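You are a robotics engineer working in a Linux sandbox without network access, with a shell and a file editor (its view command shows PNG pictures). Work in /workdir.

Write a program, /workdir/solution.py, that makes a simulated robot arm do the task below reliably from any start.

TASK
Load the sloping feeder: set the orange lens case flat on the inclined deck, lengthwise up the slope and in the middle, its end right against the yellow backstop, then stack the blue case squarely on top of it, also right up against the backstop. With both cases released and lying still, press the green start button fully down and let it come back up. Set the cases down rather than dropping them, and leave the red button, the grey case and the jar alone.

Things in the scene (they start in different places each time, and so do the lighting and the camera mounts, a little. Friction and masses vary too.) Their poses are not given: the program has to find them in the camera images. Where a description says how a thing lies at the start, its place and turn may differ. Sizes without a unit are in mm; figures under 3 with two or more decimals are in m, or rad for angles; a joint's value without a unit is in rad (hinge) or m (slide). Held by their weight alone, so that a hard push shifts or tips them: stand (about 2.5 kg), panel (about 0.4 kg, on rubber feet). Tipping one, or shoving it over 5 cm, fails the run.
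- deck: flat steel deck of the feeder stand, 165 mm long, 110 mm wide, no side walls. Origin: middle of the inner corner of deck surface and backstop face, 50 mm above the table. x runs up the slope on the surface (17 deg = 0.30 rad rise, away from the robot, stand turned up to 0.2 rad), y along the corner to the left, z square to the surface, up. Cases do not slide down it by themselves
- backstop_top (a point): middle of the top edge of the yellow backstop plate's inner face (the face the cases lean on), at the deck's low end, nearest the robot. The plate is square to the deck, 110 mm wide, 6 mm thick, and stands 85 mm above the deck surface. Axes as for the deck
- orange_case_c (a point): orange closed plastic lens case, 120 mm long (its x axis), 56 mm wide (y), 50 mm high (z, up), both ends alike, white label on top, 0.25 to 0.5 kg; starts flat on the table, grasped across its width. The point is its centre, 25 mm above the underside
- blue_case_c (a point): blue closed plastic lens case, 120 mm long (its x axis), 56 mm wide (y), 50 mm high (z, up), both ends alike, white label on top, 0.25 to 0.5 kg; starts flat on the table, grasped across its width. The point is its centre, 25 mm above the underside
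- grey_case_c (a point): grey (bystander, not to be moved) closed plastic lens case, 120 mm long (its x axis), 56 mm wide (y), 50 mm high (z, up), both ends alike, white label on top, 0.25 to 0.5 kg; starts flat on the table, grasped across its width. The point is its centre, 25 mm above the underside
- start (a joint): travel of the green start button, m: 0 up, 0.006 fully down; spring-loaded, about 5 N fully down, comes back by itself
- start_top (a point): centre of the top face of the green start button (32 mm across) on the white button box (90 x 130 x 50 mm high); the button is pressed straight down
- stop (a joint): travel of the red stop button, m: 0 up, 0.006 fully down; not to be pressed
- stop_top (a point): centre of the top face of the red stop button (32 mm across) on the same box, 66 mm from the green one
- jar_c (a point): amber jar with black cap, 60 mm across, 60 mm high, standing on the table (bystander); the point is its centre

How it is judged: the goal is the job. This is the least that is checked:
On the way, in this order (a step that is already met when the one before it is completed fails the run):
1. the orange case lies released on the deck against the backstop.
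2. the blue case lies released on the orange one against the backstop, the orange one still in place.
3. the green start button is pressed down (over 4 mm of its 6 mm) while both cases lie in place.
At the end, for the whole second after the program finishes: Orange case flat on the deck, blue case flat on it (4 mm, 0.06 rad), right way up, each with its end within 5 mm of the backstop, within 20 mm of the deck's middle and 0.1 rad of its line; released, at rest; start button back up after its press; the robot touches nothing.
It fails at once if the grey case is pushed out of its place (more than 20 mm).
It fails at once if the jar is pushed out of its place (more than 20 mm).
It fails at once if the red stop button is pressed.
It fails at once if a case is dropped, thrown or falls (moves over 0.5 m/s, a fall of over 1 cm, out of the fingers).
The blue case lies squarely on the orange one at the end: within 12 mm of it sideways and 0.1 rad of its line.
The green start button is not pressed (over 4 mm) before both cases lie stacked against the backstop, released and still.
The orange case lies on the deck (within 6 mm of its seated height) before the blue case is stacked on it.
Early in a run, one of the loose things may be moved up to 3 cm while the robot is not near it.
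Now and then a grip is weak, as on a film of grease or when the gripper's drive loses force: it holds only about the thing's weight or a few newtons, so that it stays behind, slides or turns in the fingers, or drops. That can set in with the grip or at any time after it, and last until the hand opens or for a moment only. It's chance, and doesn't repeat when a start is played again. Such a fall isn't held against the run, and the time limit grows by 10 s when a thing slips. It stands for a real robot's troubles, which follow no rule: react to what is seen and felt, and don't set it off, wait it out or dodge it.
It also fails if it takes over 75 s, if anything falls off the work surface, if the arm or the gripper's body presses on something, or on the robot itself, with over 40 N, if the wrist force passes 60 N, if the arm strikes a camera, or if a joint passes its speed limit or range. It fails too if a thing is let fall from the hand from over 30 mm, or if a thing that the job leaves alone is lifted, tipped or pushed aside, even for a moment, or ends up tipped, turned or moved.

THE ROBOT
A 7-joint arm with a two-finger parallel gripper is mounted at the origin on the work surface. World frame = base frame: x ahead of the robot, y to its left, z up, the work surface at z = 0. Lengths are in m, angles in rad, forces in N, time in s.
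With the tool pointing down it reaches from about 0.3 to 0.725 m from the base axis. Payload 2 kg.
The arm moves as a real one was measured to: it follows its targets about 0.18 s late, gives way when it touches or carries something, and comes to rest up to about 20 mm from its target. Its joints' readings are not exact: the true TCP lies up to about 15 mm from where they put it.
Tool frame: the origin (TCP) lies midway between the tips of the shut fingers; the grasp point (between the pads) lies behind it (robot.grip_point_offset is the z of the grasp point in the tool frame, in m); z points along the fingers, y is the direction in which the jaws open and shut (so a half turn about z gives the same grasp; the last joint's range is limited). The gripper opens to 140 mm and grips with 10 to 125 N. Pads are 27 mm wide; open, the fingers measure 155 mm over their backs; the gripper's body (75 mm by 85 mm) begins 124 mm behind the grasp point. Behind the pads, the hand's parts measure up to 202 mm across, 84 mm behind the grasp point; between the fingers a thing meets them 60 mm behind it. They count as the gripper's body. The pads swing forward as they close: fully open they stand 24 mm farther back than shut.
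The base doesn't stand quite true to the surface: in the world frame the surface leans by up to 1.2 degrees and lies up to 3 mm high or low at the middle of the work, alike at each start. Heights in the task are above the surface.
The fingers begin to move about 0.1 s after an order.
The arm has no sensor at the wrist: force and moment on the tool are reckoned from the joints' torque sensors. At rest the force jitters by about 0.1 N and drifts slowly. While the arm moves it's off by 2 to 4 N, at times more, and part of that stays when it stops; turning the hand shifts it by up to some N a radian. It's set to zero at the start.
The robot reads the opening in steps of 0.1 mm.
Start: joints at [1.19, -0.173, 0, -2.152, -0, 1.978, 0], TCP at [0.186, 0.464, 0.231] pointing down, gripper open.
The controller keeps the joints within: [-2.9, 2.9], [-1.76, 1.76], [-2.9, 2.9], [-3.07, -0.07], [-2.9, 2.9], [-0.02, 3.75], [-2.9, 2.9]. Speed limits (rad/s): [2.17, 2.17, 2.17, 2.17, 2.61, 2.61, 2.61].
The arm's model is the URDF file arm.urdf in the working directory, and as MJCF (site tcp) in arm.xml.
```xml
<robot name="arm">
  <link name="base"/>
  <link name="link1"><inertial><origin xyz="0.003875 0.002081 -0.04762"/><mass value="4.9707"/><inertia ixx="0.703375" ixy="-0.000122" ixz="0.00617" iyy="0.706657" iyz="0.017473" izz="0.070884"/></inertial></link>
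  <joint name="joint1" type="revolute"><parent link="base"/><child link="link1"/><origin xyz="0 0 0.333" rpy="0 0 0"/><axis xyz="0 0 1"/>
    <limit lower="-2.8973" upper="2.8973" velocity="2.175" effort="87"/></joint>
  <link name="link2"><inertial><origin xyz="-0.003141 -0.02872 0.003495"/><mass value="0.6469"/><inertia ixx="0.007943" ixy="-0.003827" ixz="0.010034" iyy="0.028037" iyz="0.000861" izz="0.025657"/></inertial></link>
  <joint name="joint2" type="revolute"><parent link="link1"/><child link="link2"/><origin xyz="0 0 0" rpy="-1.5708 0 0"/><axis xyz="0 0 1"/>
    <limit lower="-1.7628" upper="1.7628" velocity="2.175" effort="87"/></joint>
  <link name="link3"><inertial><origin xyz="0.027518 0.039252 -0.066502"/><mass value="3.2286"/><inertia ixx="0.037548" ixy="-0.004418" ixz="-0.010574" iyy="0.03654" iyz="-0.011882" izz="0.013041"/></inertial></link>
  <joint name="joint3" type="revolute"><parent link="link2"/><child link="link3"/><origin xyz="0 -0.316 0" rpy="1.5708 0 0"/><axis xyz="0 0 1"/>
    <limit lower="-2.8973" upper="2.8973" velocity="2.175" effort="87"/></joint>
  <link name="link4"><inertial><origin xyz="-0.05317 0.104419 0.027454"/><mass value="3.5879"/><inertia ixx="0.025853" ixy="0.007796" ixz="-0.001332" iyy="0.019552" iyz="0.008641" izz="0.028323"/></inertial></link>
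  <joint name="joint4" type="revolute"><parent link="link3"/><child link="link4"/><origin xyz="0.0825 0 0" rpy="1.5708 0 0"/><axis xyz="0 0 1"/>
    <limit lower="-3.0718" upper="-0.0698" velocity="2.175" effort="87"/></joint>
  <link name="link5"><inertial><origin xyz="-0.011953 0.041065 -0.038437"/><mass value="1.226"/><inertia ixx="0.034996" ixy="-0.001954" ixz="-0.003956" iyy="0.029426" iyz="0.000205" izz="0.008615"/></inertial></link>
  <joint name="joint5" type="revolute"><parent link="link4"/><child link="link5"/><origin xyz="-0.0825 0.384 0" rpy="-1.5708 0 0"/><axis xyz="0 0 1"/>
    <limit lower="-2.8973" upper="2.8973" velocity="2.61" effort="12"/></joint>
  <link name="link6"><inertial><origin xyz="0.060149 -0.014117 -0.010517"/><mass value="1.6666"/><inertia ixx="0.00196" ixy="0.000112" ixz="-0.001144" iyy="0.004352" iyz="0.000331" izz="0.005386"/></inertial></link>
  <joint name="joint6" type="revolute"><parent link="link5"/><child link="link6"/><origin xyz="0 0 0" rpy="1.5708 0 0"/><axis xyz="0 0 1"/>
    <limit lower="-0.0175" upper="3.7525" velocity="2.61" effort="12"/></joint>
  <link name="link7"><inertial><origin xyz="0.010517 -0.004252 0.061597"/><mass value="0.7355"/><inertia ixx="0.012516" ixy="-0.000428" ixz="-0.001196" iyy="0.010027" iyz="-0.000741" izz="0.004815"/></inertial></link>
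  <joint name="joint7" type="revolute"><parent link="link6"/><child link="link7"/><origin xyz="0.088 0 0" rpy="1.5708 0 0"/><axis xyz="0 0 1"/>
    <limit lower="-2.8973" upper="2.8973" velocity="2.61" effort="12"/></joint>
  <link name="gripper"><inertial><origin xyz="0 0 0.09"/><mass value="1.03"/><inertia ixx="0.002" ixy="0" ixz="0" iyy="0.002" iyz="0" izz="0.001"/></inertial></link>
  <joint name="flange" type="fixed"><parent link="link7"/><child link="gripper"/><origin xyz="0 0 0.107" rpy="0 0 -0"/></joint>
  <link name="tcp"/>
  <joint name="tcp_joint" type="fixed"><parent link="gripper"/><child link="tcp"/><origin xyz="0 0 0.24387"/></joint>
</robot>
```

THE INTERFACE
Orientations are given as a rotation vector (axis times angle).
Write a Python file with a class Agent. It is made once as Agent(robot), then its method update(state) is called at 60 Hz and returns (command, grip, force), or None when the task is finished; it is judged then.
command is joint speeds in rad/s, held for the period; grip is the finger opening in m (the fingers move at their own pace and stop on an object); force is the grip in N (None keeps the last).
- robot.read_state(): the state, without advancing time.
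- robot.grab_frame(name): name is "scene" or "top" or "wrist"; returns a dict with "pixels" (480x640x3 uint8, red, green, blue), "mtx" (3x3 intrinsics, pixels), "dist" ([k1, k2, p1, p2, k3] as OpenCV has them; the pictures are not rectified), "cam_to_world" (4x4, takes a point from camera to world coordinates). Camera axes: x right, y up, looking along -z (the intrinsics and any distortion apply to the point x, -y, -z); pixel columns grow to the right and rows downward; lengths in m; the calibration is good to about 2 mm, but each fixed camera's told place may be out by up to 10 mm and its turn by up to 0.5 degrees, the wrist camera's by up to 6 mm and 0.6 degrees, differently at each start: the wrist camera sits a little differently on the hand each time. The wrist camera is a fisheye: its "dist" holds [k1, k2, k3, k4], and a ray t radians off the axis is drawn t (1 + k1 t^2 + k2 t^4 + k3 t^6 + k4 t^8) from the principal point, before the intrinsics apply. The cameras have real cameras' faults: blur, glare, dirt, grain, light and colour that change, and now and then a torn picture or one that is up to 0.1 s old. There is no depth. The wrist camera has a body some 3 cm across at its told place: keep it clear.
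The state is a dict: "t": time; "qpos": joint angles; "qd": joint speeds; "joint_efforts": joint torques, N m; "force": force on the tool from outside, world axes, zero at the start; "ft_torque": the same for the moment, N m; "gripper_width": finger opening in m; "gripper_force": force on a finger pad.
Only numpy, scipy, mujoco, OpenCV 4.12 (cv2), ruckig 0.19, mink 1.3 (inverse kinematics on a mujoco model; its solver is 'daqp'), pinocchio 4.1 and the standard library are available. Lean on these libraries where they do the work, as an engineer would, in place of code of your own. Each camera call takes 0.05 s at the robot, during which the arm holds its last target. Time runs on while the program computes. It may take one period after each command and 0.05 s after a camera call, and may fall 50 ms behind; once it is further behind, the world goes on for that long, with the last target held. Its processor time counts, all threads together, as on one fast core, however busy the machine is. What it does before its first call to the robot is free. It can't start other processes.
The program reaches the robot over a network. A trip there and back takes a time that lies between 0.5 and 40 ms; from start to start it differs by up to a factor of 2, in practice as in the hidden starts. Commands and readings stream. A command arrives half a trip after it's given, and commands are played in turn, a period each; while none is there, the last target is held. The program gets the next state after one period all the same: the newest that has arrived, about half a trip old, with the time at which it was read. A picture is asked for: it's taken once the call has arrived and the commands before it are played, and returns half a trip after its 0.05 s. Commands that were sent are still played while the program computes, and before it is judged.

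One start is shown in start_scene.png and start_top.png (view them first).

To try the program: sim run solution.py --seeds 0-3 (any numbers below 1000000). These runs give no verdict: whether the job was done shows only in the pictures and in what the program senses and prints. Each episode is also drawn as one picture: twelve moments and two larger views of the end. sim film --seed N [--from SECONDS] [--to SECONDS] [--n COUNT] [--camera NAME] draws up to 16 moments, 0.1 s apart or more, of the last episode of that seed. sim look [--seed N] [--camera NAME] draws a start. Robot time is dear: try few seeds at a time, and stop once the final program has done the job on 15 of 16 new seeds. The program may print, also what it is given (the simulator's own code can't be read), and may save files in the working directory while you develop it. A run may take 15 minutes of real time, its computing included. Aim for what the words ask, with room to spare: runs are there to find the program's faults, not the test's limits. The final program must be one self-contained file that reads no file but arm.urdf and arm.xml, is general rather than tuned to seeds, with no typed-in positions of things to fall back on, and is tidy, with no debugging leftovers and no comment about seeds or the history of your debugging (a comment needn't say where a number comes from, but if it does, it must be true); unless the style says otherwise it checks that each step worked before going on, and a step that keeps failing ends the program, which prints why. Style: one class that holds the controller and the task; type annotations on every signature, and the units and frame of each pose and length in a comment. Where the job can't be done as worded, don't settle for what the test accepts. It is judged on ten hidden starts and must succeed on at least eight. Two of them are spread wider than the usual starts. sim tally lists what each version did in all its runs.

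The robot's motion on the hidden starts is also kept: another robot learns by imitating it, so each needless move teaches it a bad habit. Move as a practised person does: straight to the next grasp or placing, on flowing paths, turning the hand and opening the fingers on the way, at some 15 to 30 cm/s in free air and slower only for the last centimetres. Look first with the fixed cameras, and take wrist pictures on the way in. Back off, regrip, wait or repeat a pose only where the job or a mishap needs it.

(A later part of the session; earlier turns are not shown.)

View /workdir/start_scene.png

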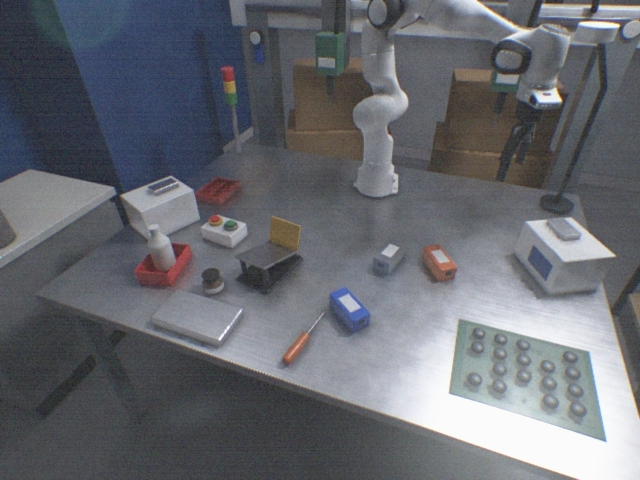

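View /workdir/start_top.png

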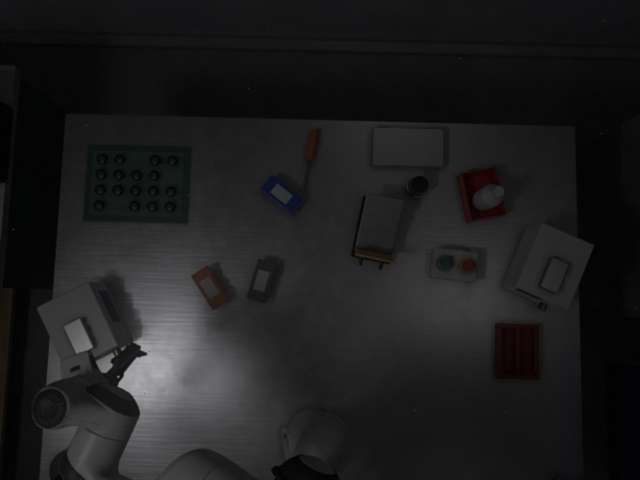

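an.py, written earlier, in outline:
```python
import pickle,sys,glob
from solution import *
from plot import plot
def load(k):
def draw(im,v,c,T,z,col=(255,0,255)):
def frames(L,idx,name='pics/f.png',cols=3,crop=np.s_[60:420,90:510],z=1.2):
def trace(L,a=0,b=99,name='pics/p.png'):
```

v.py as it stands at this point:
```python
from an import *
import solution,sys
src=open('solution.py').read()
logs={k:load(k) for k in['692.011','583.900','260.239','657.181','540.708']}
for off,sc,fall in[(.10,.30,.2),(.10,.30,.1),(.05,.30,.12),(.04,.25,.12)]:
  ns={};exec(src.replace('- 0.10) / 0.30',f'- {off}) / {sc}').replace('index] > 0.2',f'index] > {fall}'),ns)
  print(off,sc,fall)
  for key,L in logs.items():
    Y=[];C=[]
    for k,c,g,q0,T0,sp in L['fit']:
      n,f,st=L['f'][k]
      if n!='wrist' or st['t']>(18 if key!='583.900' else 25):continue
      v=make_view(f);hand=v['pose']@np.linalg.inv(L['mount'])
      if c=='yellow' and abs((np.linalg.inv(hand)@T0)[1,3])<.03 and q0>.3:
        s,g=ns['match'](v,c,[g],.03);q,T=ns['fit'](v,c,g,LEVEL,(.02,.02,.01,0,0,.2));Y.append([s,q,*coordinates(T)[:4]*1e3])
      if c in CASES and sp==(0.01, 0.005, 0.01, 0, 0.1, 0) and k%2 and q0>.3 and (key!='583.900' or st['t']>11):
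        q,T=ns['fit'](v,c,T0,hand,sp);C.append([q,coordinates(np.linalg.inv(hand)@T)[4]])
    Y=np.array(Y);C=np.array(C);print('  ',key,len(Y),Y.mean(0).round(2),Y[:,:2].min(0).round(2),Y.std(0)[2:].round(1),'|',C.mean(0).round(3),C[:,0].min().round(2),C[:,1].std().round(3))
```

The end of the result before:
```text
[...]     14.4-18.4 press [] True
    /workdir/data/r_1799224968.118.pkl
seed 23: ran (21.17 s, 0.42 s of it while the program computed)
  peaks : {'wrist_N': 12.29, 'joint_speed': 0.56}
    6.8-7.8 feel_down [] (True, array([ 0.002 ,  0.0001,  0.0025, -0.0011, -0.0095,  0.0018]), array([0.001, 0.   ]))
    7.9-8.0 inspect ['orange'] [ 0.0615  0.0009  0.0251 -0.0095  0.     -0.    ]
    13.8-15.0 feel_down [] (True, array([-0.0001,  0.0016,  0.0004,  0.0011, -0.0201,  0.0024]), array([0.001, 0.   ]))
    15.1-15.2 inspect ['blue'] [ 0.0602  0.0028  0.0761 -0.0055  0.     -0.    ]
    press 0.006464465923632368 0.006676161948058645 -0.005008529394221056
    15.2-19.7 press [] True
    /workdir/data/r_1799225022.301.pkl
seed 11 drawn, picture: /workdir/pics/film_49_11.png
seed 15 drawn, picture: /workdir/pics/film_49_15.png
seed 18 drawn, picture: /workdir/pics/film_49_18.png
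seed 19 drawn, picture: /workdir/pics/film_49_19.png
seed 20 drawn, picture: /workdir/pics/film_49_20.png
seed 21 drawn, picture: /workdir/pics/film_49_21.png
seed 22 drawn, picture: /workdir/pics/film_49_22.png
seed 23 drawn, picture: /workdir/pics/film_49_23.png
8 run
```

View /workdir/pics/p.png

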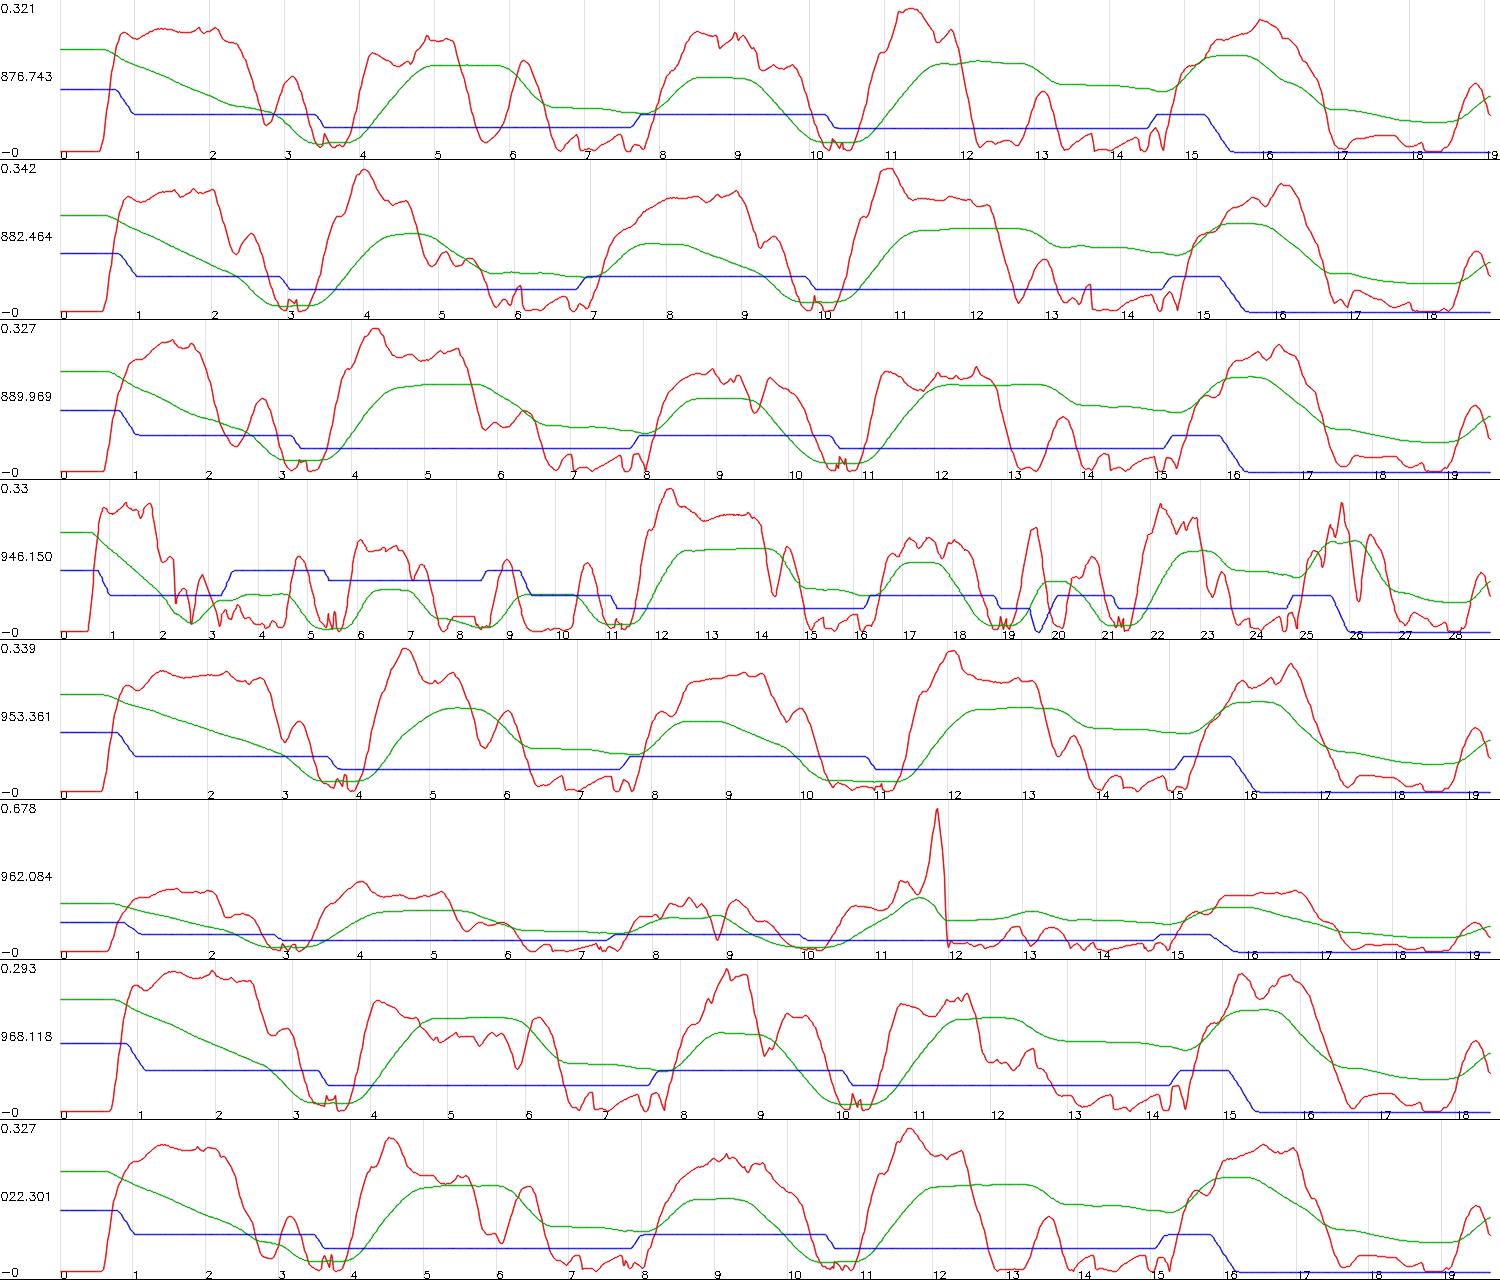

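```bash
cd /workdir; cat > v.py <<'E'
from an import *
L=load('962.084')
S=[s for s in L['s'] if 10.3<s['st']['t']<12.6];t=[s['st']['t'] for s in S]
plot([('p',t,[[s['ref'][j] for s in S],[s['hand'][j,3] for s in S]]) for j in range(3)]+[('a',t,np.array([s['ref'][3:] for s in S]).T)]+[(f'q{j+1}',t,[[s['qr'][j] for s in S],[s['st']['qpos'][j] for s in S]]) for j in (1,3)]+[('cmd',t,np.array([s['cmd'] for s in S]).T),('F',t,np.array([s['st']['force'] for s in S]).T)],'pics/p.png',H=160)
L=load('946.150');L['fit']=L['fit'][8:17];fits(L)
for s in L['s'][::4]:
    if 1.6<s['st']['t']<2.6: print(round(s['st']['t'],2),s['ref'][:4],s['hand'][:3,3],s['st']['force'][2].round(1))
L=load('876.743');L['fit']=[f for f in L['fit'] if f[1]=='yellow'];fits(L)
L=load('022.301');L['fit']=[f for f in L['fit'] if f[5][4]==0][8:];fits(L)
E
python v.py
```

View /workdir/pics/p.png

```text
3 1.28 orange 0.77 [0.4379 0.2318 0.027  2.8682 0.     0.    ] [ 0.0494 -0.2001 -0.1416  0.0039]
4 1.54 orange 0.31 [0.4403 0.2322 0.0245 2.9333 0.     0.    ] [ 0.0867 -0.1119 -0.1192  0.0041]
5 1.79 orange 0.65 [0.4403 0.2276 0.0277 2.8702 0.     0.    ] [ 0.0619 -0.0483 -0.0899  0.0021]
6 2.04 orange 1.00 [0.4412 0.222  0.027  2.8722 0.     0.    ] [ 0.0176 -0.0167 -0.0654  0.0003]
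7 2.29 orange 0.94 [0.4407 0.222  0.0247 2.8673 0.     0.    ] [ 0.0063 -0.011  -0.0296  0.0008]
8 2.88 orange 0.94 [ 0.4398  0.223   0.0243  2.8694 -0.0184 -0.0049] [ 0.0007 -0.0076 -0.0066 -0.0228]
9 3.22 orange 1.00 [ 0.4452  0.22    0.0159  2.8838  0.044  -0.0217] [ 0.0053 -0.0135 -0.0555  0.0334]
10 3.47 orange 1.00 [ 0.446   0.2205  0.0159  2.8888  0.0547 -0.0449] [ 0.0101 -0.0064 -0.0558  0.0591]
11 3.72 orange 0.99 [ 0.4414  0.2243  0.0159  2.8776  0.0102 -0.036 ] [-0.0009 -0.0033 -0.0661  0.0023]
1.61 [ 0.3779  0.2783  0.1197 -0.0076] [0.3512 0.2955 0.1315] 2.9
1.68 [ 0.3921  0.2691  0.1132 -0.0802] [0.3647 0.2867 0.1245] 1.9
1.79 [ 0.4151  0.2529  0.1018 -0.1833] [0.3912 0.2697 0.1127] 1.0
1.86 [ 0.4252  0.2443  0.095  -0.2243] [0.4064 0.2595 0.1061] -0.3
1.93 [ 0.4322  0.2375  0.0873 -0.2519] [0.419  0.2498 0.0996] 0.4
2.04 [ 0.4376  0.232   0.0692 -0.2716] [0.432  0.2383 0.0862] 1.9
2.11 [ 0.4383  0.2312  0.0573 -0.2728] [0.4353 0.2359 0.0765] 3.7
2.17 [ 0.4386  0.2304  0.0457 -0.2705] [0.4365 0.2351 0.0656] 1.9
2.29 [ 0.4395  0.2275  0.0287 -0.2687] [0.4386 0.2326 0.0459] 1.8
2.36 [ 0.4398  0.2258  0.0224 -0.2688] [0.4408 0.2303 0.041 ] 3.2
2.42 [ 0.4398  0.2252  0.0188 -0.269 ] [0.443  0.2278 0.0364] 2.9
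2.49 [ 0.4397  0.2256  0.0178 -0.2691] [0.4429 0.2258 0.0302] 3.0
2.56 [ 0.4396  0.2262  0.0195 -0.2692] [0.4411 0.2251 0.0241] 1.5
1 0.13 yellow 0.90 [ 0.569  -0.0022  0.05   -0.1978 -0.2967  0.    ] 
1 0.13 yellow 1.00 [ 0.5729 -0.0009  0.0554 -0.1972 -0.2967  0.    ] 
14 4.86 yellow 0.00 [ 0.5815 -0.0212  0.0554 -0.1972 -0.2967  0.    ] [ 0.122  -0.0844 -0.1351 -0.257 ]
15 5.11 yellow 0.00 [ 0.5768 -0.0514  0.0554  0.0028 -0.2967  0.    ] [ 0.047  -0.1067 -0.1459 -0.1819]
16 5.36 yellow 0.46 [ 0.5735 -0.0166  0.0553 -0.1762 -0.2967  0.    ] [-0.0506 -0.044  -0.1296 -0.0665]
17 5.61 yellow 0.87 [ 0.5774 -0.0153  0.0502 -0.1618 -0.2967  0.    ] [-0.0787 -0.0124 -0.1262 -0.0157]
18 5.86 yellow 0.87 [ 0.5766 -0.0155  0.052  -0.1674 -0.2967  0.    ] [-0.0846 -0.0075 -0.1224 -0.007 ]
19 6.11 yellow 0.94 [ 0.5763 -0.0144  0.0515 -0.1655 -0.2967  0.    ] [-0.0859 -0.0037 -0.1031 -0.0038]
20 6.36 yellow 0.88 [ 0.5756 -0.0131  0.0517 -0.1727 -0.2967  0.    ] [-0.0742 -0.0055 -0.0571 -0.0056]
21 7.72 yellow 0.37 [ 0.5746 -0.013   0.0537 -0.1727 -0.2967  0.    ] [-0.063  -0.0044 -0.0152  0.0126]
31 11.59 yellow 0.00 [ 0.4891 -0.0289  0.0538 -0.3727 -0.2967  0.    ] [ 0.015  -0.1032 -0.1328 -0.1598]
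32 11.84 yellow 0.00 [ 0.495  -0.0459  0.0538 -0.1727 -0.2967  0.    ] [-0.0566 -0.0955 -0.1346 -0.1043]
33 12.09 yellow 0.37 [ 0.5802  0.0123  0.0538 -0.0666 -0.2967  0.    ] [-0.0647  0.0119 -0.1316 -0.0311]
34 12.34 yellow 0.87 [ 0.5768 -0.0156  0.0538 -0.1693 -0.2967  0.    ] [-0.0811 -0.0045 -0.1309 -0.0011]
35 12.59 yellow 0.84 [ 0.5767 -0.0153  0.0538 -0.1632 -0.2967  0.    ] [-0.0781 -0.0046 -0.1276 -0.006 ]
36 12.84 yellow 0.81 [ 0.5766 -0.0153  0.0538 -0.1613 -0.2967  0.    ] [-0.0836 -0.0042 -0.125  -0.0022]
37 13.09 yellow 0.84 [ 0.5763 -0.0146  0.0538 -0.1626 -0.2967  0.    ] [-0.0814 -0.005  -0.108   0.0002]
38 14.61 yellow 0.35 [ 0.5745 -0.0143  0.057  -0.1626 -0.2967  0.    ] [-0.0634 -0.006  -0.0658  0.0214]
3 1.86 orange 0.80 [0.6165 0.3114 0.0318 1.7942 0.     0.    ] [-0.0543 -0.1754 -0.1114 -0.0037]
4 2.11 orange 0.69 [0.6174 0.3104 0.0319 1.7899 0.     0.    ] [-0.0463 -0.1076 -0.0945 -0.0024]
5 2.36 orange 0.81 [0.612  0.3077 0.0319 1.7629 0.     0.    ] [-0.0317 -0.0373 -0.0787 -0.0004]
6 2.61 orange 0.97 [0.6125 0.3063 0.0336 1.7858 0.     0.    ] [-0.0137  0.0003 -0.0542  0.0007]
7 2.87 orange 1.00 [0.6125 0.3077 0.0336 1.788  0.     0.    ] [-0.0082  0.0049 -0.0343  0.0028]
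8 3.12 orange 1.00 [0.6123 0.3079 0.0326 1.7869 0.     0.    ] [-0.0038  0.0026 -0.025   0.0023]
13 5.43 yellow 0.79 [ 0.5163 -0.0206  0.0572 -0.1426 -0.2967  0.    ] [-0.1373 -0.0686 -0.1168 -0.1556]
14 5.68 yellow 1.00 [ 0.5187 -0.0236  0.0508 -0.1498 -0.2967  0.    ] [-0.098  -0.0543 -0.1266 -0.0908]
15 5.93 yellow 1.00 [ 0.5194 -0.0236  0.0536 -0.1473 -0.2967 -0.    ] [-0.0861 -0.0362 -0.1248 -0.0521]
16 6.18 yellow 0.94 [ 0.5186 -0.0213  0.0536 -0.1414 -0.2967  0.    ] [-0.0869 -0.0218 -0.1184 -0.0316]
17 6.43 yellow 1.00 [ 0.5186 -0.0221  0.0545 -0.1412 -0.2967  0.    ] [-0.0781 -0.0133 -0.0819 -0.0217]
18 7.97 orange 0.88 [ 0.5679 -0.0283  0.0985 -0.1511 -0.2967  0.0029] [-0.0033  0.0035  0.0078  0.0107]
18 7.97 yellow 0.47 [ 0.5168 -0.0219  0.0566 -0.1412 -0.2967  0.    ] [-0.0651  0.0026 -0.0166  0.0107]
19 9.13 blue   0.98 [0.4287 0.2647 0.0138 2.0887 0.     0.    ] [-0.1834  0.1047 -0.1228 -0.1475]
20 9.38 blue   0.83 [0.4303 0.2559 0.0299 2.0877 0.     0.    ] [-0.127   0.0392 -0.1208 -0.1107]
21 9.63 blue   0.90 [0.4304 0.2568 0.0291 2.0888 0.     0.    ] [-0.0719  0.012  -0.1096 -0.071 ]
22 9.89 blue   0.88 [0.4299 0.2573 0.0299 2.0908 0.     0.    ] [-0.025   0.0005 -0.0737 -0.0289]
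23 10.14 blue   0.98 [0.4301 0.2561 0.0305 2.0925 0.     0.    ] [-0.0057 -0.0042 -0.0297 -0.0135]
28 12.09 yellow 0.00 [ 0.6125 -0.018   0.0569  0.0588 -0.2967  0.    ] [ 0.1506 -0.0392 -0.1592 -0.1858]
29 12.34 yellow 0.00 [ 0.5167 -0.0524  0.0569 -0.1412 -0.2967  0.    ] [ 0.015  -0.0938 -0.1432 -0.1086]
30 12.59 yellow 0.30 [ 0.5191 -0.0219  0.0569 -0.1495 -0.2967  0.    ] [-0.0522 -0.0205 -0.1315 -0.0465]
31 12.84 yellow 0.90 [ 0.5186 -0.0223  0.0569 -0.135  -0.2967  0.    ] [-0.0789  0.0012 -0.1227 -0.0058]
32 13.09 yellow 0.94 [ 0.5186 -0.0224  0.0569 -0.1422 -0.2967  0.    ] [-0.08    0.0016 -0.1227 -0.0036]
33 13.34 yellow 0.94 [ 0.5185 -0.0223  0.0569 -0.1395 -0.2967  0.    ] [-0.0814  0.001  -0.1222 -0.001 ]
34 13.59 yellow 0.94 [ 0.5184 -0.0218  0.0569 -0.1406 -0.2967  0.    ] [-0.079  -0.0009 -0.1048 -0.0002]
35 15.18 blue   0.92 [ 0.5526 -0.0237  0.1474 -0.1464 -0.2967  0.0017] [-0.003   0.0036  0.0101  0.0175]
35 15.18 yellow 0.58 [ 0.5173 -0.0216  0.0569 -0.1406 -0.2967  0.    ] [-0.0645  0.0001 -0.065   0.0175]
36 16.71 green  0.98 [ 0.4948 -0.3943  0.0783  0.      0.      0.    ] [-0.0138 -0.1397 -0.1097  0.1122]
37 16.97 green  0.70 [ 0.4932 -0.3951  0.0783  0.      0.      0.    ] [-0.0118 -0.0778 -0.0843  0.0675]
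38 17.22 green  0.78 [ 0.4924 -0.3932  0.0783  0.      0.      0.    ] [-0.0102 -0.0185 -0.059   0.0294]
39 17.47 green  0.69 [ 0.4938 -0.3932  0.0783  0.      0.      0.    ] [-0.0017 -0.0029 -0.027   0.0084]
```

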